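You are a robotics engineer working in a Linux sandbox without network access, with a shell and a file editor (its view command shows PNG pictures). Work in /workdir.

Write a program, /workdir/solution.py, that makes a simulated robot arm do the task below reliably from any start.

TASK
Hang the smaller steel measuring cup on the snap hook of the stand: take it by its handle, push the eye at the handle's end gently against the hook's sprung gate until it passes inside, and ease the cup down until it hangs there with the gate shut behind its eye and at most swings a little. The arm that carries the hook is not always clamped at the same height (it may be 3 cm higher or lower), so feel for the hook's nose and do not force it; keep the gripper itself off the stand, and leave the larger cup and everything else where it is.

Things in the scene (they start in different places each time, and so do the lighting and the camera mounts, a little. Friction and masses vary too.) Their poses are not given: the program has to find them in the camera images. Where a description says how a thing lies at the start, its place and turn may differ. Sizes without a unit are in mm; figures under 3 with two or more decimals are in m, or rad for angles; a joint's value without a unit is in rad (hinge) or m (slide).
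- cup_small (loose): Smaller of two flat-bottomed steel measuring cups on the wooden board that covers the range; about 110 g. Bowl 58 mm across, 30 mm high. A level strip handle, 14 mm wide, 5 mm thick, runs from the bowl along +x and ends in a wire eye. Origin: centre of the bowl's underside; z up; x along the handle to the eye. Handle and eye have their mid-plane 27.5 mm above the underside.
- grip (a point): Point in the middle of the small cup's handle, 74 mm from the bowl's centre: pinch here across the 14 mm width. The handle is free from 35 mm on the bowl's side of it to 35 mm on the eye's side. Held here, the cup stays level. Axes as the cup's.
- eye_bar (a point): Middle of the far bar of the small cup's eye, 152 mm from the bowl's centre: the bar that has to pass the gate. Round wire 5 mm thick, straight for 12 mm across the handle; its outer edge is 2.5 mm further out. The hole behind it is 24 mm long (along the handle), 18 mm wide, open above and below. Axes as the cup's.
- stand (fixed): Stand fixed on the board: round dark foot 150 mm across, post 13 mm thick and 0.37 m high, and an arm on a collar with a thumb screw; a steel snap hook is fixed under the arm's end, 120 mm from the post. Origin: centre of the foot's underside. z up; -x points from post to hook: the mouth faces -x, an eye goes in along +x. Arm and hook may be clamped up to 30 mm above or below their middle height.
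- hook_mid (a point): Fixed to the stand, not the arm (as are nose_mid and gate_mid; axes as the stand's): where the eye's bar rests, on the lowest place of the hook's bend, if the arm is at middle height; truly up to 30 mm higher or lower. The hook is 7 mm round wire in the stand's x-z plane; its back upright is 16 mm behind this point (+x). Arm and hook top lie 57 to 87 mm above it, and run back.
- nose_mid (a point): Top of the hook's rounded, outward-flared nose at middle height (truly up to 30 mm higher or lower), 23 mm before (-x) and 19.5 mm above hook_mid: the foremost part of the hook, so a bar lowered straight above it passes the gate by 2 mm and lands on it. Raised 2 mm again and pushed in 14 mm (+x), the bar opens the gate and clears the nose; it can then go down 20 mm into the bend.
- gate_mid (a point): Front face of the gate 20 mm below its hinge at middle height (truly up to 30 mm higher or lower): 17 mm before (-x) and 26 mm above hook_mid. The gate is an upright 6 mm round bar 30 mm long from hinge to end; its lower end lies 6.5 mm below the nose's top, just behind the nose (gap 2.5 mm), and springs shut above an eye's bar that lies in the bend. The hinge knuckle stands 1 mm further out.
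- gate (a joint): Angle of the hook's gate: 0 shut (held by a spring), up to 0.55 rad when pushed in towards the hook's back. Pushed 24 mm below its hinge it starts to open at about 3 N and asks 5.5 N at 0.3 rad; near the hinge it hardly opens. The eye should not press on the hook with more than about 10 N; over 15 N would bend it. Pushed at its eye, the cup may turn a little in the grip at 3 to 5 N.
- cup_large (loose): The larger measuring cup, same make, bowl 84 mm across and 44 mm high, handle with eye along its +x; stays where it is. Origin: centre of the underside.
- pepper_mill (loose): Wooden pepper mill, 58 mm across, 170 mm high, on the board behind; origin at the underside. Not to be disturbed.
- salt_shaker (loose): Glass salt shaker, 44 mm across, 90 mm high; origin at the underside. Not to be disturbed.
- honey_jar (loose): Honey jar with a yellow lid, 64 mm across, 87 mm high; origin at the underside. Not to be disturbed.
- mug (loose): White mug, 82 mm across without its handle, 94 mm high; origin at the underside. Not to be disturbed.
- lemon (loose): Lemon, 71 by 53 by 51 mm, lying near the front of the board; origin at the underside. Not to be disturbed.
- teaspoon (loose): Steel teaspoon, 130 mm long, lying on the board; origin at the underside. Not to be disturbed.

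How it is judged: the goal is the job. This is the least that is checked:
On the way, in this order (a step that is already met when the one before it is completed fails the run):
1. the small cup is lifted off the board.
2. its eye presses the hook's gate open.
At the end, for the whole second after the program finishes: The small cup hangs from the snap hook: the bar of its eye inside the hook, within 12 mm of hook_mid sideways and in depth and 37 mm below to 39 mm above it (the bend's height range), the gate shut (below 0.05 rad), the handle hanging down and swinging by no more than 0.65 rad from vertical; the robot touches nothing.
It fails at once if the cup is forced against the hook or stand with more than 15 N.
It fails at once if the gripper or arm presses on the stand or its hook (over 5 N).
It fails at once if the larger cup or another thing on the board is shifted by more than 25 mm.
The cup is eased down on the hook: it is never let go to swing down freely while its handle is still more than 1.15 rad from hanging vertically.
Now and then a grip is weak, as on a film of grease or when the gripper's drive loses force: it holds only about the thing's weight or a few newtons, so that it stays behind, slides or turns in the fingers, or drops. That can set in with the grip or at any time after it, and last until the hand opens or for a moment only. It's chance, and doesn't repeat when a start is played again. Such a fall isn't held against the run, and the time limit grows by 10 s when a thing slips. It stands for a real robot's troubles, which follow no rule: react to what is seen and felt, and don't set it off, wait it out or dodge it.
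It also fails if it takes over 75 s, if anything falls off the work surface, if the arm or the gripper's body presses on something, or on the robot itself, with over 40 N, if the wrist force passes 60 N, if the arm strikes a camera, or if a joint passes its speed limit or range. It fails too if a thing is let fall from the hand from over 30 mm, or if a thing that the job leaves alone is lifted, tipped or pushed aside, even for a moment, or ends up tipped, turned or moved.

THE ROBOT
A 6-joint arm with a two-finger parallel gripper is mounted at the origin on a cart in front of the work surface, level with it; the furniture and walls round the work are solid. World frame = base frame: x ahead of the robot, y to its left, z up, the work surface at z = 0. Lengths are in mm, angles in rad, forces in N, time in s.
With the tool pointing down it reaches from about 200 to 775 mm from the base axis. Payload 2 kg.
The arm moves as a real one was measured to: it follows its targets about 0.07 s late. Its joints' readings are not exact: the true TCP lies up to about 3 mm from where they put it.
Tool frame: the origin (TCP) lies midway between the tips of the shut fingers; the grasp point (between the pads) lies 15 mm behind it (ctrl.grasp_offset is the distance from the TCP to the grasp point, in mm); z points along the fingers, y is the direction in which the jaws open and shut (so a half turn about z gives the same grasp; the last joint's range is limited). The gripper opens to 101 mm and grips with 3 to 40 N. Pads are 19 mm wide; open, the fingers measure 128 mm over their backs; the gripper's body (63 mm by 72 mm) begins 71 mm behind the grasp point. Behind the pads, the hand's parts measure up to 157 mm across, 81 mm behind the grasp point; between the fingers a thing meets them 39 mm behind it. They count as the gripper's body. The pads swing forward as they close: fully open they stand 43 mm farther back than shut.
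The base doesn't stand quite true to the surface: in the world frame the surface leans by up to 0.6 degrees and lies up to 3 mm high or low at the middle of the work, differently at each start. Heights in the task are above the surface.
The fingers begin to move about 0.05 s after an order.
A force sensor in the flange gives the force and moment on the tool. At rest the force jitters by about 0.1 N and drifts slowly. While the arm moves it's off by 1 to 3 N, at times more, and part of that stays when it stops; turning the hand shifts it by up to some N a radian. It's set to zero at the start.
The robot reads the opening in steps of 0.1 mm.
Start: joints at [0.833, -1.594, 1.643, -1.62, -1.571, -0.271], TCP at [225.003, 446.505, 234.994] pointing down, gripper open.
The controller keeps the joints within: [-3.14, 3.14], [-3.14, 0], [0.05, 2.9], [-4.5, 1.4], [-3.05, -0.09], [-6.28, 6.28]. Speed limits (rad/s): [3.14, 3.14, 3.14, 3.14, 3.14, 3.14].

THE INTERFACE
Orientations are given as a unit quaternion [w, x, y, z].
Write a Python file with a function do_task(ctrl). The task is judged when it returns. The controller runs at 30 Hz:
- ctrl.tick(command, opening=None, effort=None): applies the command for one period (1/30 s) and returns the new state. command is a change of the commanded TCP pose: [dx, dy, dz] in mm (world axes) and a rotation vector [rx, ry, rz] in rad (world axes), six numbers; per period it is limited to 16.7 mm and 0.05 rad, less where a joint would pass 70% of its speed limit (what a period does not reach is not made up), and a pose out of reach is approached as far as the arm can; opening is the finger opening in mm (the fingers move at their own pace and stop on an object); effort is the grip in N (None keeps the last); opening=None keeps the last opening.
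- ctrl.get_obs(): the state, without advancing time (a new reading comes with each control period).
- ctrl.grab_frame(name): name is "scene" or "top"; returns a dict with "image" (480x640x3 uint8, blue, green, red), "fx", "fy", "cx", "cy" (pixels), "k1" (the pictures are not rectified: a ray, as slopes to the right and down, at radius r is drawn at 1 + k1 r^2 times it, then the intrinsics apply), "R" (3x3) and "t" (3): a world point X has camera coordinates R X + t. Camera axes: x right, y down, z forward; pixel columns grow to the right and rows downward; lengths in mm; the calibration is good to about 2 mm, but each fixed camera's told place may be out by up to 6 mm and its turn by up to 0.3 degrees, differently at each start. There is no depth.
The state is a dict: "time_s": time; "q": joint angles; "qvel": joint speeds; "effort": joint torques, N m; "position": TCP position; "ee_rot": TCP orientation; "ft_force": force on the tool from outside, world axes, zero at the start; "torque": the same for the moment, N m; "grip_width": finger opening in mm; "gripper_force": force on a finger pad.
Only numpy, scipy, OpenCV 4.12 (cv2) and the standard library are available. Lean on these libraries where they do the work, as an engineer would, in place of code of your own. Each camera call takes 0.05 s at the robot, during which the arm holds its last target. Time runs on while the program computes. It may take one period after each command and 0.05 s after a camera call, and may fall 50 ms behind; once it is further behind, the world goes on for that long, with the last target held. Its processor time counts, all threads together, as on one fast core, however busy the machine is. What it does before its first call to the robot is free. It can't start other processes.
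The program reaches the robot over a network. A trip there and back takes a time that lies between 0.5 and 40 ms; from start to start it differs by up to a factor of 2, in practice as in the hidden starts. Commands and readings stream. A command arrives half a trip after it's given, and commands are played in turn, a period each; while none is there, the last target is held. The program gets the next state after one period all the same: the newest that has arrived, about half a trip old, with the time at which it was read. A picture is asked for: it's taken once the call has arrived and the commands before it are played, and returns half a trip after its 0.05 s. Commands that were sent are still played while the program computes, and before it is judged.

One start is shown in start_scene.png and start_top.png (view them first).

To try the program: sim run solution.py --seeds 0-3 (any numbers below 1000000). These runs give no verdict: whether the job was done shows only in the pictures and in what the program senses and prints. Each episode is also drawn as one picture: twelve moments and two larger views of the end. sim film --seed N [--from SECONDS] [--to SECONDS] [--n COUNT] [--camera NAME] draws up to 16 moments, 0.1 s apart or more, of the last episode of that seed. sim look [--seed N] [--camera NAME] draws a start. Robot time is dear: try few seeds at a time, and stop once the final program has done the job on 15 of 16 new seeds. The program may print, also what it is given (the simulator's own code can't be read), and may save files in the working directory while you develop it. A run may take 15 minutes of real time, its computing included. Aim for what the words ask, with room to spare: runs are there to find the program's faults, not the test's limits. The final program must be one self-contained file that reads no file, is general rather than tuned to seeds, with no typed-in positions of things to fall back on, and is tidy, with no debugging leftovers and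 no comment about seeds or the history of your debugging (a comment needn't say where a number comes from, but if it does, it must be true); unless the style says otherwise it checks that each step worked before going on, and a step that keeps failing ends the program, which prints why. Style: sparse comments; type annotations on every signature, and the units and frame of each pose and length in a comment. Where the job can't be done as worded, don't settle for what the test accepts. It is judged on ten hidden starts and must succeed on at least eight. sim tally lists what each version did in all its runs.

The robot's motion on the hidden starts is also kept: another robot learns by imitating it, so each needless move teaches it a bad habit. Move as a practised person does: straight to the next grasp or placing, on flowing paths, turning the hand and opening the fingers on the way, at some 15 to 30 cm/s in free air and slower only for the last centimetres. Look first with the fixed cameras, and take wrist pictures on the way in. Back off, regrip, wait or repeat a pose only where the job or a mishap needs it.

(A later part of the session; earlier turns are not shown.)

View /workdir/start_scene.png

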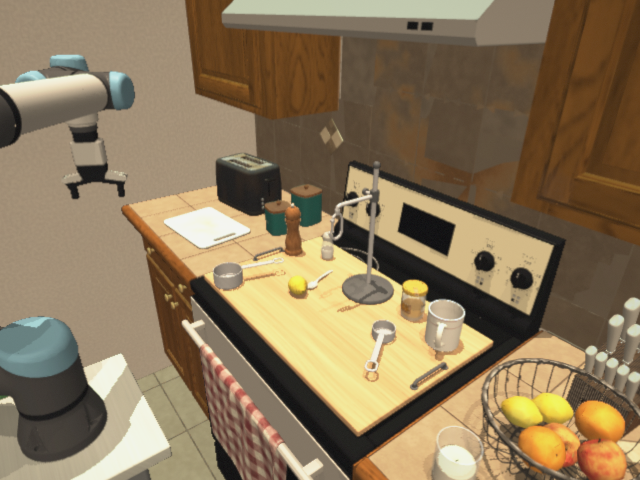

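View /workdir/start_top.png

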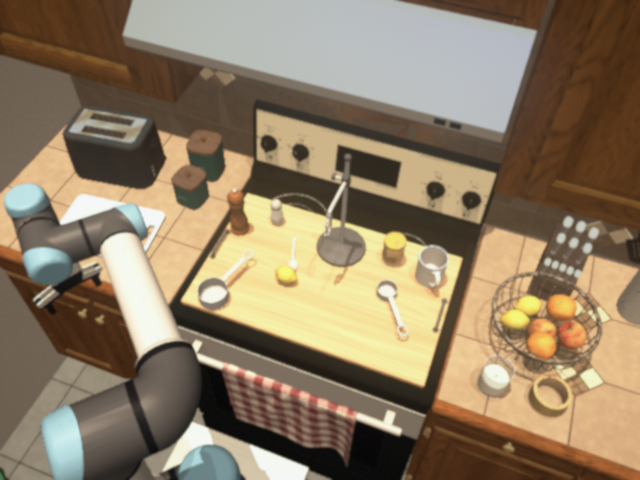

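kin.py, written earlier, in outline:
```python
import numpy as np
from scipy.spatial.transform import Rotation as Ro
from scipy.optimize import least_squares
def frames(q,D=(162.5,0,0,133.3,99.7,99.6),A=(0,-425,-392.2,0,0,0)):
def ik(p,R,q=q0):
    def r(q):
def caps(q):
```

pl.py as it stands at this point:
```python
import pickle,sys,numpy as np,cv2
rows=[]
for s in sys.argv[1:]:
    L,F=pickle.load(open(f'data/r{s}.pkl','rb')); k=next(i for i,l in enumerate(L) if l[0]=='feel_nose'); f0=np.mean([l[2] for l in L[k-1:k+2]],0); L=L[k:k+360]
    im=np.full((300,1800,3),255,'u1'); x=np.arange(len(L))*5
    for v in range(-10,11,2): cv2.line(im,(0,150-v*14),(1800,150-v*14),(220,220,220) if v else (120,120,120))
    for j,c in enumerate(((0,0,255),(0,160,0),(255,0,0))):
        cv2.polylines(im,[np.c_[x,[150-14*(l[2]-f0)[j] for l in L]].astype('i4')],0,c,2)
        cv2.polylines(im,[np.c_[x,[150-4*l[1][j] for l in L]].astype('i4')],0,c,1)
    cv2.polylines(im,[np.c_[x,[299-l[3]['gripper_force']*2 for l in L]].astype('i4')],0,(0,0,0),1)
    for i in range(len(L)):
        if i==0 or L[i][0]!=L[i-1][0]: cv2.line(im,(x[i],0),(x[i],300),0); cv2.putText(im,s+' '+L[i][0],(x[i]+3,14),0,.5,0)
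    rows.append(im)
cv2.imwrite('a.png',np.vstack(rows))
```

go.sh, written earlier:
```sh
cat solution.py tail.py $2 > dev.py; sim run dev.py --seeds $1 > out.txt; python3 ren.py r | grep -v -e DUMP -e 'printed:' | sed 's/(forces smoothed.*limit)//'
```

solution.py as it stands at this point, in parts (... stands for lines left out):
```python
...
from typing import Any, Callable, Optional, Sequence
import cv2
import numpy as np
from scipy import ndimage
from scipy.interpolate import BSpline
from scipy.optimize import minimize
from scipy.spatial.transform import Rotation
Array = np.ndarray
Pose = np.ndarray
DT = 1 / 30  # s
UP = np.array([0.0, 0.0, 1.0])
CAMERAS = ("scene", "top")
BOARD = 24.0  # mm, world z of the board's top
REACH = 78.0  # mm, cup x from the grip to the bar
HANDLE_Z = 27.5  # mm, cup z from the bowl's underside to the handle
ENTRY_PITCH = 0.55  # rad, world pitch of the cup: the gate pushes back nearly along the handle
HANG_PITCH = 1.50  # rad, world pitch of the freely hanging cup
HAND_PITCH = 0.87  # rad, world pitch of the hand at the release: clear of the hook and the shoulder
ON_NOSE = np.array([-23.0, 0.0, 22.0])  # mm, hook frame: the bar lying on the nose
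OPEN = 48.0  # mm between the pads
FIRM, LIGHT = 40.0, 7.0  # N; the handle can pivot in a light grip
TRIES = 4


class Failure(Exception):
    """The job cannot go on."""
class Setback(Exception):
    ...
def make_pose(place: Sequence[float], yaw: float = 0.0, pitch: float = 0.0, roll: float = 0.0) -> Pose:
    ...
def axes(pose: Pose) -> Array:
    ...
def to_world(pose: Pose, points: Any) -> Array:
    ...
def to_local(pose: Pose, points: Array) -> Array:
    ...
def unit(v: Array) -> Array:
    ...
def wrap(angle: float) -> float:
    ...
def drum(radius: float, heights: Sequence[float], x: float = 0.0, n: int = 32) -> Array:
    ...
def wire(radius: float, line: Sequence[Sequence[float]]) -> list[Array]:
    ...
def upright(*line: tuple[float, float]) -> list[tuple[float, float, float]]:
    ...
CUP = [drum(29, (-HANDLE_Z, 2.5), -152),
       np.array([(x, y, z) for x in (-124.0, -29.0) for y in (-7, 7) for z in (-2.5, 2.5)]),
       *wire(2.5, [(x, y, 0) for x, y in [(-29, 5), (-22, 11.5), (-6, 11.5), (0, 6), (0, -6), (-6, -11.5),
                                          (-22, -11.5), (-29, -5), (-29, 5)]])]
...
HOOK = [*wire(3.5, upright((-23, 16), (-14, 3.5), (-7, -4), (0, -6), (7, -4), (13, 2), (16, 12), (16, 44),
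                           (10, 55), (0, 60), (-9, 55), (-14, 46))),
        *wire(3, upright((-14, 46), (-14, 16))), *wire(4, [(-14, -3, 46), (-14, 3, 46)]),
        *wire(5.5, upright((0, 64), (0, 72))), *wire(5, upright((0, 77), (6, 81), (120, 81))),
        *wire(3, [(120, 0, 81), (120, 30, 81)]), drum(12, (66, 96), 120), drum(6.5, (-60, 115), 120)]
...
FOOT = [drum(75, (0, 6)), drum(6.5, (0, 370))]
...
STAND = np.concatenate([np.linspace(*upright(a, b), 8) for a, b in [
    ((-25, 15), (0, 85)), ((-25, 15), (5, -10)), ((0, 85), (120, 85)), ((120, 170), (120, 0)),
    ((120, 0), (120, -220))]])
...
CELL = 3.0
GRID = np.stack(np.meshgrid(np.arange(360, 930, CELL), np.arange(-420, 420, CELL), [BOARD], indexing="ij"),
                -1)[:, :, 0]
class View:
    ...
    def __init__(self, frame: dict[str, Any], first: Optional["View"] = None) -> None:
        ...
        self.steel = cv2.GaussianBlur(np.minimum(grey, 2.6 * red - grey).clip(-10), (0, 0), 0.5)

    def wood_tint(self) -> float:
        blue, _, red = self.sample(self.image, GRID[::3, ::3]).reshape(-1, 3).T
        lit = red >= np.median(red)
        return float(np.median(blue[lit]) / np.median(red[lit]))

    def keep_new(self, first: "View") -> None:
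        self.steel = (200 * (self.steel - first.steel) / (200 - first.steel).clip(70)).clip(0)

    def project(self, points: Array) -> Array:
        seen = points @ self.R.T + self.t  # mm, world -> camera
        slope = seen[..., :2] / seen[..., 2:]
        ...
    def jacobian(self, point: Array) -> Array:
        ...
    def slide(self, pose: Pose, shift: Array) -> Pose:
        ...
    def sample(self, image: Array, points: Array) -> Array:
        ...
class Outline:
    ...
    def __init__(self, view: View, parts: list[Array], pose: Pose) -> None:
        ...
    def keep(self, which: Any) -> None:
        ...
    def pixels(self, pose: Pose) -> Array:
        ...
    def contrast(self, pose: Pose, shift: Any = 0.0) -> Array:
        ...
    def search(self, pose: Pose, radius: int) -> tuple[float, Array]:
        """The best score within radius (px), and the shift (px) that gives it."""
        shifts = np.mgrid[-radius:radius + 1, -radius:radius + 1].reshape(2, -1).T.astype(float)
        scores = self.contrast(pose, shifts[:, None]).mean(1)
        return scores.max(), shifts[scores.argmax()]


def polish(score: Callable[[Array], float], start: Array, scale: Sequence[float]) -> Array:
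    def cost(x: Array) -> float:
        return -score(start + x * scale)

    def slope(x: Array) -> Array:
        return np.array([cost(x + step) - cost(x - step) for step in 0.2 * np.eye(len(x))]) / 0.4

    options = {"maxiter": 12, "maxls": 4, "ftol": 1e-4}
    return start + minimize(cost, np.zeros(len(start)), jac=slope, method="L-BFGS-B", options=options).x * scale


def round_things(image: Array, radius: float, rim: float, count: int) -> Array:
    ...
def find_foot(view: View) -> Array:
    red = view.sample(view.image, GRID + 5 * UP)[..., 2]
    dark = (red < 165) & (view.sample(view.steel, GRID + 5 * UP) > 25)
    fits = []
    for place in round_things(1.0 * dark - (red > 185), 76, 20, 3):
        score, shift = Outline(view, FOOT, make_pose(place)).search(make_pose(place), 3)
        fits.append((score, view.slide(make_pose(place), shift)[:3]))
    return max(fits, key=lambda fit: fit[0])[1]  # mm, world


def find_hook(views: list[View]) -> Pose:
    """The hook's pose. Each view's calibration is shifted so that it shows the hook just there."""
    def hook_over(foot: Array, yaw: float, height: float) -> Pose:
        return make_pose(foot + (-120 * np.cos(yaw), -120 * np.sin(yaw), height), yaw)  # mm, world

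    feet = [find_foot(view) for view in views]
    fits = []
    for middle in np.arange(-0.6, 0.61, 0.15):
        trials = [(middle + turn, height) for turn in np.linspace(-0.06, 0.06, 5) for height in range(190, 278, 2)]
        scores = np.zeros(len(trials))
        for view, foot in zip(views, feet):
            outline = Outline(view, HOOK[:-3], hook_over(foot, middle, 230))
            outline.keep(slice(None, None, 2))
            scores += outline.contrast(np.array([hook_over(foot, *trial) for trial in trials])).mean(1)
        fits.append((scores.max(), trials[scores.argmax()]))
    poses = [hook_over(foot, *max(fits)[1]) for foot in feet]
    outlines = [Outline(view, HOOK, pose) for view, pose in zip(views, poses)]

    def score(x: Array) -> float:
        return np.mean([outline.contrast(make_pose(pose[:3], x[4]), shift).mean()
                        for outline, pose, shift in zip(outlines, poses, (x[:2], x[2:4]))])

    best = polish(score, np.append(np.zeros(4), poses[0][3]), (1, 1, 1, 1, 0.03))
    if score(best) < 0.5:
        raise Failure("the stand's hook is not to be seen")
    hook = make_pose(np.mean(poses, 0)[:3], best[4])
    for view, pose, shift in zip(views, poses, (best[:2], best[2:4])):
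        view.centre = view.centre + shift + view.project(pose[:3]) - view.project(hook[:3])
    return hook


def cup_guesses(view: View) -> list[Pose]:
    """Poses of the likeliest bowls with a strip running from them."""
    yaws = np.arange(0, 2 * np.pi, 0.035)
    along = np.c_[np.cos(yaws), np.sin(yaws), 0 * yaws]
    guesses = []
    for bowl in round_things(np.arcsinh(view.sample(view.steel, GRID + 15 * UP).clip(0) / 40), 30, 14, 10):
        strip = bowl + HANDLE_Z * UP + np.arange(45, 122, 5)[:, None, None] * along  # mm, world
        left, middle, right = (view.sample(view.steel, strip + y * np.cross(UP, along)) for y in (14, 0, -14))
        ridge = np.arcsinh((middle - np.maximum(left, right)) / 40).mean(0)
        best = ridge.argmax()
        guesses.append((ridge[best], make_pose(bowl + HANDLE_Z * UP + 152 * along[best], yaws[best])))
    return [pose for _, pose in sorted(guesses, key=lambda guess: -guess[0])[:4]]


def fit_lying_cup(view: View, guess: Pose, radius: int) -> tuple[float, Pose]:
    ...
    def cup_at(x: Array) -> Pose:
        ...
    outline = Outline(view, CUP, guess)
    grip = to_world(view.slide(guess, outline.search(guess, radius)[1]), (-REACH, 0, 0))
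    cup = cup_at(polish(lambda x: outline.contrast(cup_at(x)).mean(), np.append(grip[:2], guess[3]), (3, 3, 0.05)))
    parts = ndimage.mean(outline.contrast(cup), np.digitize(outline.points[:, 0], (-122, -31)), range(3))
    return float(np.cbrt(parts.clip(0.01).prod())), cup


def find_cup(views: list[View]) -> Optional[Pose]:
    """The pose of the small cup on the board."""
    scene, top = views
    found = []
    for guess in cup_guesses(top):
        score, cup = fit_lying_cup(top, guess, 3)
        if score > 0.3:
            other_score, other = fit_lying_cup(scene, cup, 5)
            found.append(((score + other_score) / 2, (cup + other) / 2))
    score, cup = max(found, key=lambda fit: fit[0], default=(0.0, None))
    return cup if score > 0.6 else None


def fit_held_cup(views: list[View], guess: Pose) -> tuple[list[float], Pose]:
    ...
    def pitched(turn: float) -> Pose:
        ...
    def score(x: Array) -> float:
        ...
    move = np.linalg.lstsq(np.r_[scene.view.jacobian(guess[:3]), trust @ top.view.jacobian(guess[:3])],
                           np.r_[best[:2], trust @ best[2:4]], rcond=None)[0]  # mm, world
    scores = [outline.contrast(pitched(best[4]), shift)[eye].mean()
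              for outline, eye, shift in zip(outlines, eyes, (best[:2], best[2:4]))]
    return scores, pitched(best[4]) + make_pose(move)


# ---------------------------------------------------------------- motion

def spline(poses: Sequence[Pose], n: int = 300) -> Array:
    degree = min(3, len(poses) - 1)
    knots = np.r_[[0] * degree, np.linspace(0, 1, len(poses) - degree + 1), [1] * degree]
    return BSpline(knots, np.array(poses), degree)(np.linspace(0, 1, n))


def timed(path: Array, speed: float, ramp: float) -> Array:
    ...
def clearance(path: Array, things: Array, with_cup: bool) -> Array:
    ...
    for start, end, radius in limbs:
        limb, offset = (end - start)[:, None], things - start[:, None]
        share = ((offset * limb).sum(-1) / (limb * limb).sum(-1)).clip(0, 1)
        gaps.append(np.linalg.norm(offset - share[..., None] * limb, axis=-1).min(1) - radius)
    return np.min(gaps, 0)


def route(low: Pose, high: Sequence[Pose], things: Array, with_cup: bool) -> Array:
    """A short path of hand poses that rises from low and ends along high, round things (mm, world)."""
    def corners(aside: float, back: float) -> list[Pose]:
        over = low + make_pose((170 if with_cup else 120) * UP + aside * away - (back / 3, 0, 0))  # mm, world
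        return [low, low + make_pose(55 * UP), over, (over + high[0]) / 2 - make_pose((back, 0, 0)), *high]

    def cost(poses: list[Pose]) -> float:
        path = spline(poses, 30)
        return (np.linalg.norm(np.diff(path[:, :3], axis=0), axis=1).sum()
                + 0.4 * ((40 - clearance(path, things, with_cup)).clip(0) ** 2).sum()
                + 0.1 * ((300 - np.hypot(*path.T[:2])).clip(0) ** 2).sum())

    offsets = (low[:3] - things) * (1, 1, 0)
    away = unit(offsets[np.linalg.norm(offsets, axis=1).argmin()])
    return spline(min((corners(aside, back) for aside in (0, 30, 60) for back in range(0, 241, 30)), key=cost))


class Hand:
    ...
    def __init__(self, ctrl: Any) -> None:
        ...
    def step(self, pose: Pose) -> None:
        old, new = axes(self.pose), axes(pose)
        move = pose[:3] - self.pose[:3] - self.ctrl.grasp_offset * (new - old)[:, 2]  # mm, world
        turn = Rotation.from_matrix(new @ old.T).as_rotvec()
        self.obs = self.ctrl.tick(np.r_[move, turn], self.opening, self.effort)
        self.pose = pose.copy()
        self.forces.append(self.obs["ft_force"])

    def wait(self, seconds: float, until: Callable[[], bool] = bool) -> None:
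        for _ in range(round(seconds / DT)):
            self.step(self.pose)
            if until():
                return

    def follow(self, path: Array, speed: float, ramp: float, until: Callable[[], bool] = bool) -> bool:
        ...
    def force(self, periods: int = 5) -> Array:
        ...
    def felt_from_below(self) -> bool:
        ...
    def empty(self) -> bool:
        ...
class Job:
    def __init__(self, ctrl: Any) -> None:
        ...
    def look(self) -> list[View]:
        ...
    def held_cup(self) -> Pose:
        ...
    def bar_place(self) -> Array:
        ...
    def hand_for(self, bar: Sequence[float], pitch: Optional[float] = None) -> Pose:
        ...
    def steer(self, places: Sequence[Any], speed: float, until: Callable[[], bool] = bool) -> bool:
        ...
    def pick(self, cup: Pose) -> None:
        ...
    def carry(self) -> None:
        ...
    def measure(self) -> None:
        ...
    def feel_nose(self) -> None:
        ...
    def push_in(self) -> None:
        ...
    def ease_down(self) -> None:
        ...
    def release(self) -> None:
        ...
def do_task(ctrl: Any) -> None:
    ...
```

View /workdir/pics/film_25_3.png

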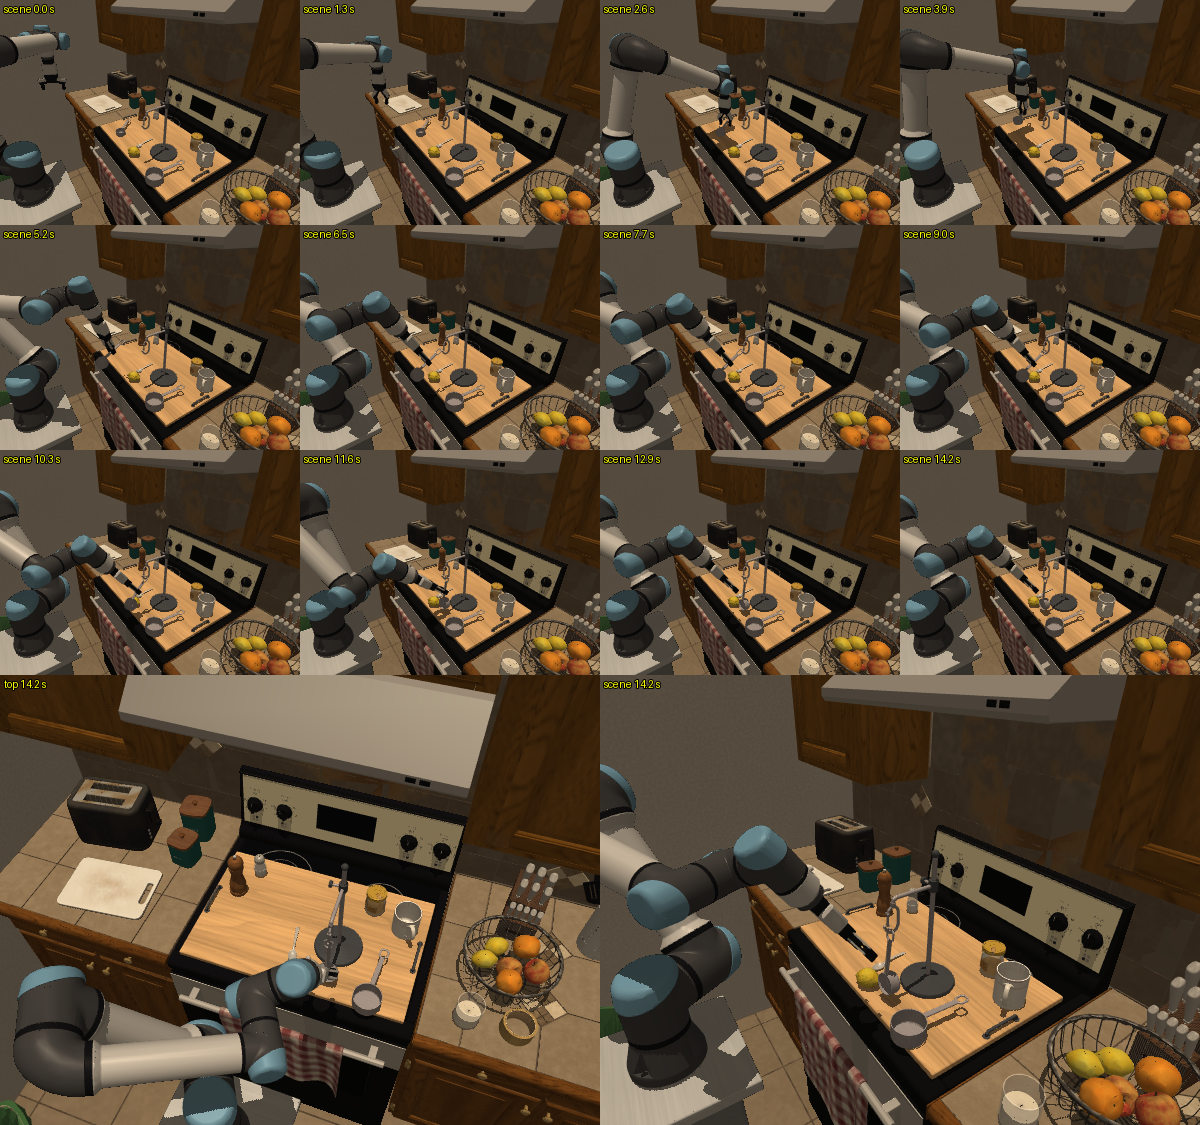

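```bash
cd /workdir; python3 - <<'E'
s=open('solution.py').read()
a=s.index('def find_cup(');b=s.index('# ---------------------------------------------------------------- motion')
s=s[:a]+'''def find_cup(views: list[View]) -> Pose:
    """The pose of the small cup among the things on the board."""
    scene, top = views
    found = []
    for guess in cup_guesses(top):
        score, cup = fit_lying_cup(top, guess, 3)
        other_score, other = fit_lying_cup(scene, cup, 5)
        found.append((np.sqrt(score * other_score), (cup + other) / 2))
    score, cup = best_of(found)
    if score < 0.8:
        raise Failure("the small cup is not to be seen")
    return cup


def find_moved_cup(views: list[View]) -> Optional[Pose]:
    """The pose of the cup on the board, either way up, in views that keep only what is new."""
    found = []
    for view in views:
        for guess in cup_guesses(view) + cup_guesses(view, np.pi):
            found.append(fit_lying_cup(view, guess, 4))
    # The top view hardly tells which way up it lies, so the side view decides.
    score, cup = best_of(found)
    over = cup.copy()
    over[2], over[5] = 2 * BOARD + 30 - cup[2], np.pi - cup[5]
    over = views[1].slide(over, views[1].project(cup[:3]) - views[1].project(over[:3]))
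    side_score, side_cup = best_of([fit_lying_cup(views[0], guess, 6) for guess in (cup, over)])
    if side_score > 0.85:
        return side_cup
    return cup if score > 1.1 else None


def find_slipped_cup(view: View, hand: Pose, roll: float) -> Pose:
    """The rough pose of a cup that has turned or slid in the fingers."""
    found = []
    for tilt in np.arange(-0.4, 1.5, 0.12):
        gripped = make_pose(hand[:3], hand[3], hand[4] + tilt, roll)
        poses = [gripped + make_pose(reach * axes(gripped)[:, 0]) for reach in range(25, 115, 17)]  # mm, cup x
        outline = Outline(view, CUP, poses[2])
        outline.keep(slice(None, None, 3))
        found += [(outline.search(pose, 5)[0], pose) for pose in poses]
    return best_of(found)[1]


def fit_held_cup(views: list[View], guess: Pose) -> tuple[float, Pose]:
    """The score of the eye in the side view and the pose of the cup in the fingers, from near the guess."""
    def pitched(turn: float) -> Pose:
        return guess + make_pose((0, 0, 0), 0, turn)

    def contrasts(x: Array) -> list[Array]:
        return [scene.contrast(pitched(x[4]), x[:2]), top.contrast(pitched(x[4]), x[2:4])]

    def score(x: Array) -> float:
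        from_side, from_top = contrasts(x)
        return np.average(from_side, weights=1 + 3 * eye) + from_top.mean()

    scene, top = (Outline(view, CUP, guess) for view in views)
    scene.keep(abs(scene.points[:, 0] + REACH) > 14)
    top.keep(top.points[:, 0] > -50)
    eye = scene.points[:, 0] > -50
    _, shift, turn = best_of([(*scene.search(pitched(turn), 7), turn) for turn in np.arange(-0.12, 0.2, 0.06)])
    best = polish(score, np.r_[shift, top.search(pitched(turn), 7)[1], turn], (1, 1, 1, 1, 0.03))
    from_side, from_top = contrasts(best)
    # The top view counts mainly across the handle; where the arm hides the eye, the jaws fix that direction.
    along = unit(top.view.jacobian(guess[:3]) @ axes(guess)[:, 0])
    trust = np.array([0.3 * along, along[::-1] * (1, -1)]) * (from_top.mean() > 0.45)
    rows = np.vstack([scene.view.jacobian(guess[:3]), trust @ top.view.jacobian(guess[:3]), 0.02 * axes(guess)[:, 1]])
    move = np.linalg.lstsq(rows, np.r_[best[:2], trust @ best[2:4], 0], rcond=None)[0]  # mm, world
    return from_side[eye].mean(), pitched(best[4]) + make_pose(move)


def hanging_pitch(view: View, hook: Pose, roll: float) -> Optional[float]:
    """The pitch (rad, world) of the cup if its eye is seen in the hook's bend."""
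    found = []
    for pitch in np.pi / 2 + np.arange(-0.7, 0.71, 0.07):
        pose = make_pose(hook[:3], hook[3], pitch, roll)
        found.append((Outline(view, CUP, pose).search(pose, 3)[0], pitch))
    score, pitch = best_of(found)
    return pitch if score > 0.45 else None


def free_room(view: View) -> Array:
    """For each cell of GRID, the distance (mm) to the nearest thing that is not bare board."""
    blue, _, red = np.moveaxis(view.sample(view.image, GRID), -1, 0)
    bare = (abs(blue - view.tint * red) < 20) & (red > 0.75 * np.percentile(red, 75))
    return CELL * ndimage.distance_transform_edt(ndimage.median_filter(bare, 3))


'''+s[b:]
s=s.replace('''def cup_guesses(view: View) -> list[Pose]:
    """Poses of the likeliest bowls with a strip running from them."""
''','''def cup_guesses(view: View, roll: float = 0.0) -> list[Pose]:
    """Poses of the likeliest bowls with a strip running from them; roll is 0, or pi for upside down."""
    rise = (30 - HANDLE_Z if roll else HANDLE_Z) * UP  # mm, world
''').replace('bowl + HANDLE_Z * UP +','bowl + rise +').replace('along[best], yaws[best])))','along[best], yaws[best], 0, roll)))')
s=s.replace('max(fits, key=lambda fit: fit[0])[1]  #','best_of(fits)[1]  #').replace('*max(fits)[1]','*best_of(fits)[1]')
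s=s.replace('def polish(','''def best_of(fits: list[tuple]) -> tuple:
    return max(fits, key=lambda fit: fit[0])


def polish(''')
s=s.replace('''    def keep_new(self''','''    def erase(self, cup: Pose) -> None:
        mask = np.zeros(self.steel.shape, np.uint8)
        for part in CUP:
            cv2.fillConvexPoly(mask, cv2.convexHull(np.rint(self.project(to_world(cup, part))).astype(np.int32)), 1)
        mask = cv2.dilate(mask, np.ones((9, 9)))
        self.steel[mask > 0] = 0
        self.image = cv2.inpaint(self.image.astype(np.uint8), mask, 2, cv2.INPAINT_TELEA).astype(np.float32)

    def keep_new(self''')
s=s.replace('''def route(low: Pose, high: Sequence[Pose], things: Array, with_cup: bool) -> Array:''','''def route(low: Pose, high: Sequence[Pose], things: Array, with_cup: bool) -> Array:''')
s=s.replace('''        over = low + make_pose((170 if with_cup else 120) * UP + aside * away - (back / 3, 0, 0))  # mm, world
        return [low, low + make_pose(55 * UP), over,''','''        rise = (CARRY_Z if with_cup else TRAVEL_Z) - low[2]  # mm, world
        over = low + make_pose(rise * UP + aside * away - (back / 3, 0, 0))
        return [low, low + make_pose(0.35 * rise * UP), over,''')
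s=s.replace('''ON_NOSE = np.array([-23.0, 0.0, 22.0])  # mm, hook frame: the bar lying on the nose
''','''TRAVEL_Z, CARRY_Z = 175.0, 245.0  # mm, world z of the hand; a cup that swings down still clears the lemon
# Places of the eye's bar in mm, hook frame.
BEFORE_HOOK = np.array([-48.0, 0.0, 29.0])
ON_NOSE = np.array([-24.5, 0.0, 22.0])
THROAT = np.array([(-24, 0, 25), (-17, 0, 24.5), (-12, 0, 22), (-8.5, 0, 15), (-3, 0, 8)])
IN_BEND = np.array([-1.0, 0.0, 6.0])
''')
a=s.index('    def wait(self')
s=s[:a]+'''    def wait(self, seconds: float, until: Callable[[], bool] = never) -> None:
        for _ in range(round(seconds / DT)):
            self.step(self.pose)
            if until():
                return

    def follow(self, path: Array, speed: float, ramp: float, until: Callable[[], bool] = never) -> bool:
        """Move along the path at speed (mm/s); True if the condition cut it short."""
        for pose in timed(path, speed, ramp):
            stride = pose - self.pose
            self.step(pose)
            if until():
                for share in np.linspace(1, 0, int(np.linalg.norm(stride[:3]) / 2.5) + 2)[1:-1]:
                    self.step(self.pose + share * stride)
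                return True
        return False

    def force(self, periods: int) -> Array:
        return np.median(self.forces[-periods:], axis=0)  # N, world axes

    def lower_until_touch(self, depth: float, speed: float, limit: float) -> bool:
        """Go down by at most depth (mm, world) at speed (mm/s) until the upward force grows by limit (N)."""
        def touched() -> bool:
            return self.force(2)[2] - np.median(self.forces[since:], axis=0)[2] > limit

        since = len(self.forces) - 8
        return self.follow(spline([self.pose, self.pose - make_pose(depth * UP)]), speed, 0.1, touched)

    def let_go(self) -> None:
        self.opening = OPEN
        self.wait(0.8, lambda: self.obs["grip_width"] > 30)

    def empty(self) -> bool:
        return self.obs["grip_width"] < 3.0  # mm


# ---------------------------------------------------------------- the job

class Job:
    def __init__(self, ctrl: Any) -> None:
        self.ctrl, self.hand = ctrl, Hand(ctrl)
        self.home = self.hand.pose[:3]  # mm, world
        self.first = [View(ctrl.grab_frame(name)) for name in CAMERAS]
        self.hook = find_hook(self.first)
        self.stand = to_world(self.hook, STAND)  # mm, world
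        self.lying = find_cup(self.first)  # the cup's pose on the board
        for view in self.first:
            view.erase(self.lying)
        self.bar = np.array([REACH, 0.0, 0.0])  # mm, hand frame
        self.tilt = 0.0  # rad, the cup's pitch less the hand's
        self.width = 0.0  # mm between the pads in a good grip

    def look(self, cameras: int = 2) -> list[View]:
        views = [View(self.ctrl.grab_frame(name), first) for name, first in zip(CAMERAS[:cameras], self.first)]
        for view, first in zip(views, self.first):
            view.keep_new(first)
        return views

    def held_cup(self) -> Pose:
        pose = self.hand.pose
        return make_pose(to_world(pose, self.bar), pose[3], pose[4] + self.tilt, self.lying[5])

    def bar_place(self) -> Array:
        return to_local(self.hook, self.held_cup()[:3])  # mm, hook frame

    def hand_for(self, bar: Array, pitch: float) -> Pose:
        """The hand's pose that puts the eye's bar at a place (mm, hook frame)."""
        yaw = self.hand.pose[3]
        pose = make_pose(to_world(self.hook, bar), yaw + wrap(self.hook[3] - yaw), pitch)
        return pose - make_pose(axes(pose) @ self.bar)

    def steer(self, places: Sequence[Array], speed: float) -> bool:
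        """Lead the bar past places (mm, hook frame) at speed (mm/s); False if something is in its way."""
        hand, rest = self.hand, self.rest
        poses = [self.hand_for(place, np.clip(ENTRY_PITCH - self.tilt, 0.45, 0.65)) for place in places]
        limit = max(7.5, np.linalg.norm(hand.force(2) - rest) + 2)  # N
        return not hand.follow(spline([hand.pose, *poses]), speed, 0.15,
                               lambda: np.linalg.norm(hand.force(2) - rest) > limit)

    def grip_changed(self) -> bool:
        obs = self.hand.obs
        return abs(obs["grip_width"] - self.width) > 1.0 or obs["gripper_force"] < 0.4 * FIRM

    def measure(self) -> None:
        """See how the cup sits in the hand."""
        if self.hand.empty():
            raise Setback("the cup has left the fingers")
        views = self.look()
        score, cup = fit_held_cup(views, self.held_cup())
        if score < 1.2:
            guess = find_slipped_cup(views[0], self.hand.pose, self.lying[5])
            score, cup = best_of([(score, cup), fit_held_cup(views, guess), (0.6, guess)])
        self.bar, self.tilt = to_local(self.hand.pose, cup[:3]), cup[4] - self.hand.pose[4]
        if score <= 0.6:
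            raise Setback("the cup's eye is not to be seen beyond the fingers")

    def check_grip(self) -> None:
        self.measure()
        if abs(self.tilt) > 0.35 or abs(np.linalg.norm(self.bar) - REACH) > 18:
            raise Setback("the cup has slipped in the fingers")
        if self.grip_changed():
            raise Setback("the grip has given way")

    def grasp_pose(self) -> Pose:
        """The hand's pose on the handle, leaning only as far as the stand demands."""
        hand, yaw = self.hand, self.lying[3]

        def effort(turn: float) -> float:
            last_joint = hand.obs["q"][5] - turn - np.array([0, wrap(self.hook[3] - yaw)])
            return abs(turn) + 10 * (abs(last_joint) - 4.3).clip(0).sum()

        halves = min((-1, 0, 1), key=lambda n: effort(wrap(yaw - hand.pose[3]) - n * np.pi))
        yaw = hand.pose[3] + wrap(yaw - hand.pose[3])
        if halves:  # the jaws are symmetric, so the hand frame may be taken half a turn round
            hand.pose = make_pose(hand.pose[:3], hand.pose[3] + halves * np.pi, *-hand.pose[4:])
        poses = np.array([make_pose(to_world(self.lying, (-REACH, 0, 0)), yaw, pitch, roll)
                          for pitch in np.linspace(-0.3, 0.3, 13) for roll in np.linspace(-0.15, 0.15, 7)])
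        gaps = clearance(poses, self.stand, False)
        best = np.argmax(gaps.clip(max=28) - 20 * np.hypot(poses[:, 4], 2 * poses[:, 5]))
        if gaps[best] < 6 or np.hypot(*poses[best, :2]) > 770:
            raise Failure("the hand cannot get at the cup's handle")
        return poses[best]

    def pick(self) -> None:
        hand, grasp = self.hand, self.grasp_pose()
        upside_down = self.lying[5] > 0
        hand.opening, hand.effort = 36.0 if upside_down else OPEN, FIRM
        if upside_down:
            grasp[2] += 20  # mm: the handle lies flat, so the fingertips feel for the board from here
        offset = to_local(grasp, hand.pose[:3])  # mm, hand frame at the grasp
        if (abs(offset) < (60, 20, 25)).all() and abs(grasp[3] - hand.pose[3]) < 0.5:
            hand.follow(spline([hand.pose, grasp]), 120, 0.2)
        else:
            hand.follow(route(grasp, self.way_up(), self.stand, False)[::-1], 280, 0.6)
        if upside_down:
            hand.lower_until_touch(22, 10, 2.5)
            hand.follow(spline([hand.pose, hand.pose + make_pose(5.5 * UP)]), 60, 0.1)
        hand.opening = 0.0
        hand.wait(0.8, lambda: hand.obs["gripper_force"] > 0.7 * FIRM)
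        hand.wait(0.07)
        self.width, self.tilt = hand.obs["grip_width"], -grasp[4]
        self.bar = to_local(hand.pose, self.lying[:3])
        if not 8 < self.width < 17 or self.grip_changed():
            raise Setback("the fingers have no firm hold of the handle")

    def way_up(self) -> list[Pose]:
        """The last corners of a route that ends at the hand's present pose."""
        pose = self.hand.pose
        rise = make_pose((TRAVEL_Z - pose[2]) * UP)
        return [pose + rise, pose + rise / 2, pose] if rise[2] > 20 else [pose]

    def viewing_pitch(self) -> float:
        """The hand's least pitch (rad, world) before the hook at which the wrist does not hide the eye."""
        top = self.first[1]
        eye = to_world(self.hook, BEFORE_HOOK - (13, 0, 8))  # mm, world
        sight = np.linspace(eye, (eye - top.R.T @ top.t) / 2, 80)
        pitches = ENTRY_PITCH + np.linspace(0, 0.2, 5)
        gaps = clearance(np.array([self.hand_for(BEFORE_HOOK, pitch) for pitch in pitches]), sight, False)
        return pitches[gaps.clip(max=10).argmax()]

    def carry(self) -> None:
        hand, pitch = self.hand, self.viewing_pitch()
        end = [self.hand_for(BEFORE_HOOK - (back, 0, 0), pitch) for back in (20, 0)]
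        path = route(hand.pose, end, self.stand, True)
        while hand.follow(path, 250, 0.6, self.grip_changed):
            hand.wait(0.15)
            self.check_grip()
            path = np.vstack([hand.pose, path[np.linalg.norm(path - hand.pose, axis=1).argmin():]])
        hand.wait(0.07)

    def feel_nose(self) -> bool:
        self.rest = self.hand.force(3)
        if not (self.steer([ON_NOSE + 5 * UP], 60) and self.hand.lower_until_touch(14, 10, 1.6)):
            return False
        # By the time the touch is felt, the target is some 3 mm past it: the grip gives and the arm lags.
        error = ON_NOSE[2] - 3.0 - self.bar_place()[2]  # mm, hook frame
        self.bar = self.bar + error * UP @ axes(self.hand.pose)
        return True

    def inside(self) -> bool:
        x, y, z = self.bar_place()  # mm, hook frame
        return abs(x) < 11 and abs(y) < 9 and -5 < z < (30 if x > -4 else 11)

    def push_in(self) -> bool:
        """Press the gate open and pass under it; True once the eye is seen inside and the gate no longer felt."""
        ahead = THROAT
        for _ in range(2):
            free = self.steer([*ahead, IN_BEND], 22)
            self.hand.wait(0.07)
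            self.measure()
            if self.inside() and np.linalg.norm(self.hand.force(2) - self.rest) < 2.8:
                return True
            x, y, z = self.bar_place()  # mm, hook frame
            if not (free and x > -22 and abs(y) < 6 and 0 < z < 26):
                break
            ahead = THROAT[THROAT[:, 2] < z]
        return self.inside()

    def back_out(self) -> None:
        x = self.bar_place()[0]  # mm, hook frame
        behind = THROAT[THROAT[:, 0] < x][::-1] + 2 * UP
        if x > -40 and not self.steer([*behind, ON_NOSE + (-6, 0, 9), BEFORE_HOOK], 22):
            self.steer([IN_BEND], 22)

    def thread(self) -> None:
        """Bring the eye from before the hook into its bend."""
        for _ in range(2):
            self.check_grip()
            try:
                if self.feel_nose() and self.push_in():
                    return
            except Setback as setback:
                if self.hand.empty():
                    return
                print(f"{setback}; backing out")
            self.back_out()
            if self.inside():  # the shut gate did not let the eye out again
                return
            self.hand.wait(0.07)
        raise Setback("the eye does not go into the hook")

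    def ease_down(self) -> None:
        """Lead the handle down round the bar while it pivots in a light grip, then seat the bar."""
        hand = self.hand
        hand.effort = LIGHT
        start, rest = hand.pose, hand.force(3)
        share = np.linspace(0, 1, 100)[:, None]
        first, last = start[4] + self.tilt, np.pi - HANG_PITCH if self.lying[5] else HANG_PITCH
        pitch = first + share * (last - first)
        along = np.c_[np.cos(pitch), 0 * pitch, np.sin(pitch)]  # hook frame
        moves = REACH * (along[0] - along) + (3 * share).clip(max=1) * (7 * UP - self.bar_place())  # mm, hook frame
        path = start + np.c_[moves @ axes(self.hook).T, share * (0, HAND_PITCH - start[4], 0)]
        give = np.zeros(3)  # mm, world: how far the hand has yielded to the hook
        for pose in timed(path, 60, 0.3):
            if hand.empty():
                return
            push = hand.force(2) - rest
            give += 0.2 * push * (1 - 4 / max(np.linalg.norm(push), 4))
            hand.step(pose + make_pose(give.clip(-12, 12)))
        hand.lower_until_touch(14, 10, 1.5)

    def release(self) -> None:
        hand = self.hand
        hand.let_go()
        away = hand.pose + make_pose(axes(self.hook) @ (-60, 0, 40), 0, ENTRY_PITCH - hand.pose[4])
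        hand.follow(spline([hand.pose, away]), 160, 0.4)

    def check_hanging(self) -> None:
        calm = unseen = 0
        while calm < 3:
            pitch = hanging_pitch(self.look(1)[0], self.hook, self.lying[5])
            unseen = unseen + 1 if pitch is None else 0
            calm = calm + 1 if pitch is not None and abs(pitch - np.pi / 2) < 0.25 else 0
            if unseen > 8:
                raise Setback("the cup is not to be seen on the hook")
            if self.ctrl.get_obs()["time_s"] > DEADLINE:
                raise Failure("the cup has not come to rest in time")

    def parking_arc(self) -> Array:
        """Hand poses that lay a drooping cup on a free patch of the board, rolling it over its bowl's edge."""
        hand = self.hand
        edge = np.clip(181 - np.linalg.norm(self.bar), 85, 150)  # mm, cup x from the bowl's far edge to the grip
        droop = np.linspace(np.clip(self.tilt + hand.pose[4] + 0.2, 0.2, 1.3), 0, 60)
        arc = np.c_[edge * (np.cos(droop) - 1) - HANDLE_Z * np.sin(droop), 0 * droop,
                    edge * np.sin(droop) + HANDLE_Z * np.cos(droop)]  # mm, level axes of the laid cup
        turns = wrap(self.hook[3] - hand.pose[3]) * np.array([0, 0.5, 1])
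        spots = np.array([make_pose(place, hand.pose[3] + turn) for place in GRID[35:85:4, ::5].reshape(-1, 3)
                          for turn in (*turns, -0.6, 0.6)])
        room = free_room(self.first[1])
        cost = np.linalg.norm(spots[:, :2] - hand.pose[:2], axis=1) + 100 * abs(spots[:, 3] - hand.pose[3])
        for x, need in ((29 - edge, 55), (0, 45), (170 - edge, 30)):  # mm: bowl, fingers, eye
            cells = (spots[:, :3] + x * axes(spots)[..., 0] - GRID[0, 0]).T[:2] / CELL
            cost += 30 * (need - ndimage.map_coordinates(room, cells, order=0)).clip(0)
        for place in arc[[0, -1]]:
            poses = spots + np.pad(axes(spots) @ place, ((0, 0), (0, 3)))
            cost += 50 * (40 - clearance(poses, self.stand, False)).clip(0)
        spot = spots[cost.argmin()]
        return np.array([make_pose(place, spot[3]) for place in to_world(spot, arc)])

    def put_down(self) -> None:
        hand = self.hand
        if hand.opening == 0 and not hand.empty():
            grasp = make_pose(to_world(self.lying, (-REACH, 0, 0)), *hand.pose[3:])
            grasp[2] = BOARD + HANDLE_Z
            if np.linalg.norm(hand.pose[:3] - grasp[:3]) > 60:
                path = self.parking_arc()
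                hand.follow(route(path[0], [hand.pose], self.stand, True)[::-1], 220, 0.4, hand.empty)
            else:
                path = spline([hand.pose, grasp])
            hand.effort = LIGHT
            if not hand.empty():
                hand.follow(path, 110, 0.3, hand.empty)
        hand.let_go()

    def find_again(self) -> None:
        hand = self.hand
        hand.wait(0.4)
        cup = find_moved_cup(self.look())
        if cup is None:
            hand.follow(route(hand.pose, [make_pose(self.home, hand.pose[3])], self.stand, False), 280, 0.5)
            cup = find_moved_cup(self.look())
        if cup is None:
            raise Failure("the cup is not lying flat anywhere in sight")
        self.lying = cup

    def run(self) -> None:
        for attempt in range(1, TRIES + 1):
            try:
                self.pick()
                self.carry()
                self.thread()
                self.ease_down()
                self.release()
                self.check_hanging()
                return
            except Setback as setback:
                print(f"Try {attempt}: {setback}")
                self.put_down()
                if attempt == TRIES or self.hand.obs["time_s"] > DEADLINE - 12:
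                    raise Failure(str(setback)) from setback
                self.find_again()


def do_task(ctrl: Any) -> None:
    try:
        Job(ctrl).run()
        print("The cup hangs on the hook.")
    except Failure as failure:
        print(f"Giving up: {failure}")
'''
s=s.replace('TRIES = 4\n','TRIES = 4\nDEADLINE = 70.0  # s\n').replace('def spline(','def never() -> bool:\n    return False\n\n\ndef spline(')
s=s.replace('''        self.width = 0.0  # mm between the pads in a good grip
''','''        self.width = 0.0  # mm between the pads in a good grip
        self.rest = np.zeros(3)  # N, world axes: the force reading before the hook, touching nothing
''')
open('solution.py','w').write(s)
t=open('tail.py').read()
t+='''
def _wrap(name,fmt):
    f=globals()[name]
    def g(*a):
        r=f(*a); print(name,fmt(r,*a)); return r
    globals()[name]=g
np.set_printoptions(precision=2,suppress=True)
_wrap('fit_held_cup',lambda r,v,g:'%.2f %s'%(r[0],(r[1]-g)[[0,1,2,4]]))
_wrap('hanging_pitch',lambda r,*a:r and round(r,2))
_wrap('find_moved_cup',lambda r,*a:r)
_fn=Job.feel_nose
def feel_nose(self):
    b=self.bar; r=_fn(self); print('nose',r,(axes(self.hand.pose)@(self.bar-b))[2].round(1),'hook',self.hook[:4]); return r
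Job.feel_nose=feel_nose
'''
open('tail.py','w').write(t)
E
cat > t6.py <<'E'
from solution import *
import kin
np.set_printoptions(precision=2,suppress=True)
for hx,hy,hz,yaw in [(x,y,z,w) for x in (470,495) for y in (-110,0,110) for z in (222,) for w in (-.27,0,.27)]:
    h=make_pose((hx,hy,hz),yaw); r=[]
    def hf(b,p): P=make_pose(to_world(h,b),yaw,p); return P-make_pose(78*axes(P)[:,0])
    e=make_pose(to_world(h,(-5,0,-78)),yaw,.87)
    for P in (hf((-60,0,29),.55),hf((-60,0,29),.65),make_pose(to_world(h,(-40,0,-60)),yaw,.71),e,make_pose(to_world(h,(-65,0,-38)),yaw,.55)):
        R=axes(P); q=kin.ik(P[:3]-15*R[:,2],R@np.diag([1,-1,-1]),np.array([-.3,-1.5,2.4,-3,-1.4,-1.5])); c=kin.caps(q)
        r.append('%.2f/%.0f'%(q[2],min(kin.dist(c[a],c[b]) for a in('base','sh','up') for b in ('w1','w2','w3','body'))))
    print(hx,hy,yaw,r)
E
python3 t6.py; sh go.sh 4-11; python3 pl.py 4 5 6 7 8 9 10 11
```

```text
470 -110 -0.27 ['2.45/145', '2.53/120', '2.62/89', '2.73/50', '2.46/140']
470 -110 0 ['2.38/149', '2.44/124', '2.57/105', '2.70/61', '2.42/153']
470 -110 0.27 ['2.27/176', '2.33/157', '2.45/142', '2.57/103', '2.32/180']
470 0 -0.27 ['2.46/140', '2.55/111', '2.61/90', '2.72/56', '2.46/139']
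470 0 0 ['2.44/139', '2.50/108', '2.63/83', '2.76/39', '2.47/136']
470 0 0.27 ['2.36/134', '2.41/109', '2.57/105', '2.70/58', '2.42/153']
470 110 -0.27 ['2.38/164', '2.46/140', '2.51/123', '2.60/98', '2.38/162']
470 110 0 ['2.45/142', '2.55/112', '2.60/95', '2.70/62', '2.45/143']
470 110 0.27 ['2.43/150', '2.50/126', '2.61/90', '2.73/49', '2.45/142']
495 -110 -0.27 ['2.44/147', '2.53/119', '2.57/103', '2.67/71', '2.42/150']
495 -110 0 ['2.38/166', '2.45/145', '2.54/114', '2.65/77', '2.39/161']
495 -110 0.27 ['2.27/196', '2.33/180', '2.43/148', '2.54/113', '2.30/186']
495 0 -0.27 ['2.44/147', '2.53/117', '2.57/105', '2.66/77', '2.42/150']
495 0 0 ['2.44/148', '2.52/122', '2.60/96', '2.71/60', '2.44/145']
495 0 0.27 ['2.36/167', '2.43/144', '2.54/114', '2.66/73', '2.39/160']
495 110 -0.27 ['2.35/171', '2.43/148', '2.47/137', '2.55/116', '2.34/173']
495 110 0 ['2.43/148', '2.53/118', '2.56/109', '2.64/82', '2.41/154']
495 110 0.27 ['2.42/152', '2.51/126', '2.57/104', '2.68/70', '2.42/152']
seed 4: ran (14.37 s, 0.26 s of it while the program computed)
  peaks : {'wrist_N': 5.13, 'joint_speed': 0.47}
    fit_held_cup 1.72 [-0.3   0.76  3.63  0.02]
    nose True 1.9 hook [638.77 -11.2  264.    -0.22]
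    fit_held_cup 1.44 [-0.51  0.03 -1.56  0.02]
    hanging_pitch 1.43
    hanging_pitch 1.43
    hanging_pitch 1.43
    The cup hangs on the hook.
seed 5: ran (15.67 s, 0.36 s of it while the program computed)
  peaks : {'wrist_N': 5.22, 'joint_speed': 0.51}
    fit_held_cup 1.35 [ 6.52  0.08 -1.91  0.01]
    nose True 2.9 hook [628.52 142.49 226.    -0.11]
    fit_held_cup 0.98 [-0.77 -1.4  -1.45  0.  ]
    fit_held_cup 0.98 [-9.07  0.32 -4.97  0.05]
    hanging_pitch 1.43
    hanging_pitch 1.43
    hanging_pitch 1.43
    The cup hangs on the hook.
seed 6: ran (15.01 s, 0.25 s of it while the program computed)
  peaks : {'wrist_N': 6.31, 'joint_speed': 0.43}
    fit_held_cup 1.93 [-0.12  7.99 -4.87  0.02]
    nose True -0.3 hook [603.3  -78.76 284.    -0.07]
    fit_held_cup 1.48 [-0.17  0.35 -0.08 -0.  ]
    hanging_pitch 1.29
    hanging_pitch 1.29
    hanging_pitch 1.29
    hanging_pitch 1.29
    hanging_pitch 1.36
    hanging_pitch 1.43
    hanging_pitch 1.5
    The cup hangs on the hook.
seed 7: ran (15.94 s, 0.26 s of it while the program computed)
  peaks : {'wrist_N': 5.94, 'joint_speed': 0.45}
    fit_held_cup 1.26 [10.49  8.   -4.43  0.01]
    nose True 0.3 hook [618.44  76.81 240.    -0.14]
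    fit_held_cup 1.21 [-0.47 -0.54 -0.57  0.  ]
    hanging_pitch 1.43
    hanging_pitch 1.43
    hanging_pitch 1.43
    The cup hangs on the hook.
seed 8: ran (14.15 s, 0.27 s of it while the program computed)
  peaks : {'wrist_N': 5.56, 'joint_speed': 0.42}
    fit_held_cup 1.93 [ 8.52  2.01 -5.29 -0.01]
    nose True 1.3 hook [619.76 -57.61 274.     0.14]
    fit_held_cup 1.50 [-1.   -0.02 -0.36 -0.01]
    hanging_pitch 1.36
    hanging_pitch 1.36
    hanging_pitch 1.36
    The cup hangs on the hook.
seed 9: ran (14.58 s, 0.25 s of it while the program computed)
  peaks : {'wrist_N': 5.59, 'joint_speed': 0.48}
    fit_held_cup 1.56 [ 3.26  6.11 -4.75 -0.03]
    nose True 0.3 hook [659.06  54.25 266.     0.13]
    fit_held_cup 1.33 [ 0.1   0.61 -0.56  0.01]
    hanging_pitch 1.36
    hanging_pitch 1.36
    hanging_pitch 1.36
    The cup hangs on the hook.
seed 10: ran (14.05 s, 0.25 s of it while the program computed)
  peaks : {'wrist_N': 5.75, 'joint_speed': 0.43}
    fit_held_cup 1.43 [ 0.2  11.19 -3.77  0.03]
    nose True -0.0 hook [668.42 -12.48 256.    -0.18]
    fit_held_cup 1.38 [-1.2  -1.57  1.05  0.01]
    hanging_pitch 1.29
    hanging_pitch 1.29
    hanging_pitch 1.29
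    hanging_pitch 1.29
    hanging_pitch 1.36
    hanging_pitch 1.43
    hanging_pitch 1.5
    The cup hangs on the hook.
seed 11: ran (14.42 s, 0.25 s of it while the program computed)
  peaks : {'wrist_N': 4.9, 'joint_speed': 0.52}
    fit_held_cup 1.53 [-4.44 -4.19 -0.82 -0.01]
    nose True 2.3 hook [518.58  24.24 232.    -0.23]
    fit_held_cup 1.44 [-1.26 -1.16  0.01  0.  ]
    hanging_pitch 1.43
    hanging_pitch 1.43
    hanging_pitch 1.43
    The cup hangs on the hook.
seed 4 drawn, picture: /workdir/pics/film_33_4.png
seed 5 drawn, picture: /workdir/pics/film_33_5.png
seed 6 drawn, picture: /workdir/pics/film_33_6.png
seed 7 drawn, picture: /workdir/pics/film_33_7.png
seed 8 drawn, picture: /workdir/pics/film_33_8.png
seed 9 drawn, picture: /workdir/pics/film_33_9.png
seed 10 drawn, picture: /workdir/pics/film_33_10.png
seed 11 drawn, picture: /workdir/pics/film_33_11.png
8 run
```

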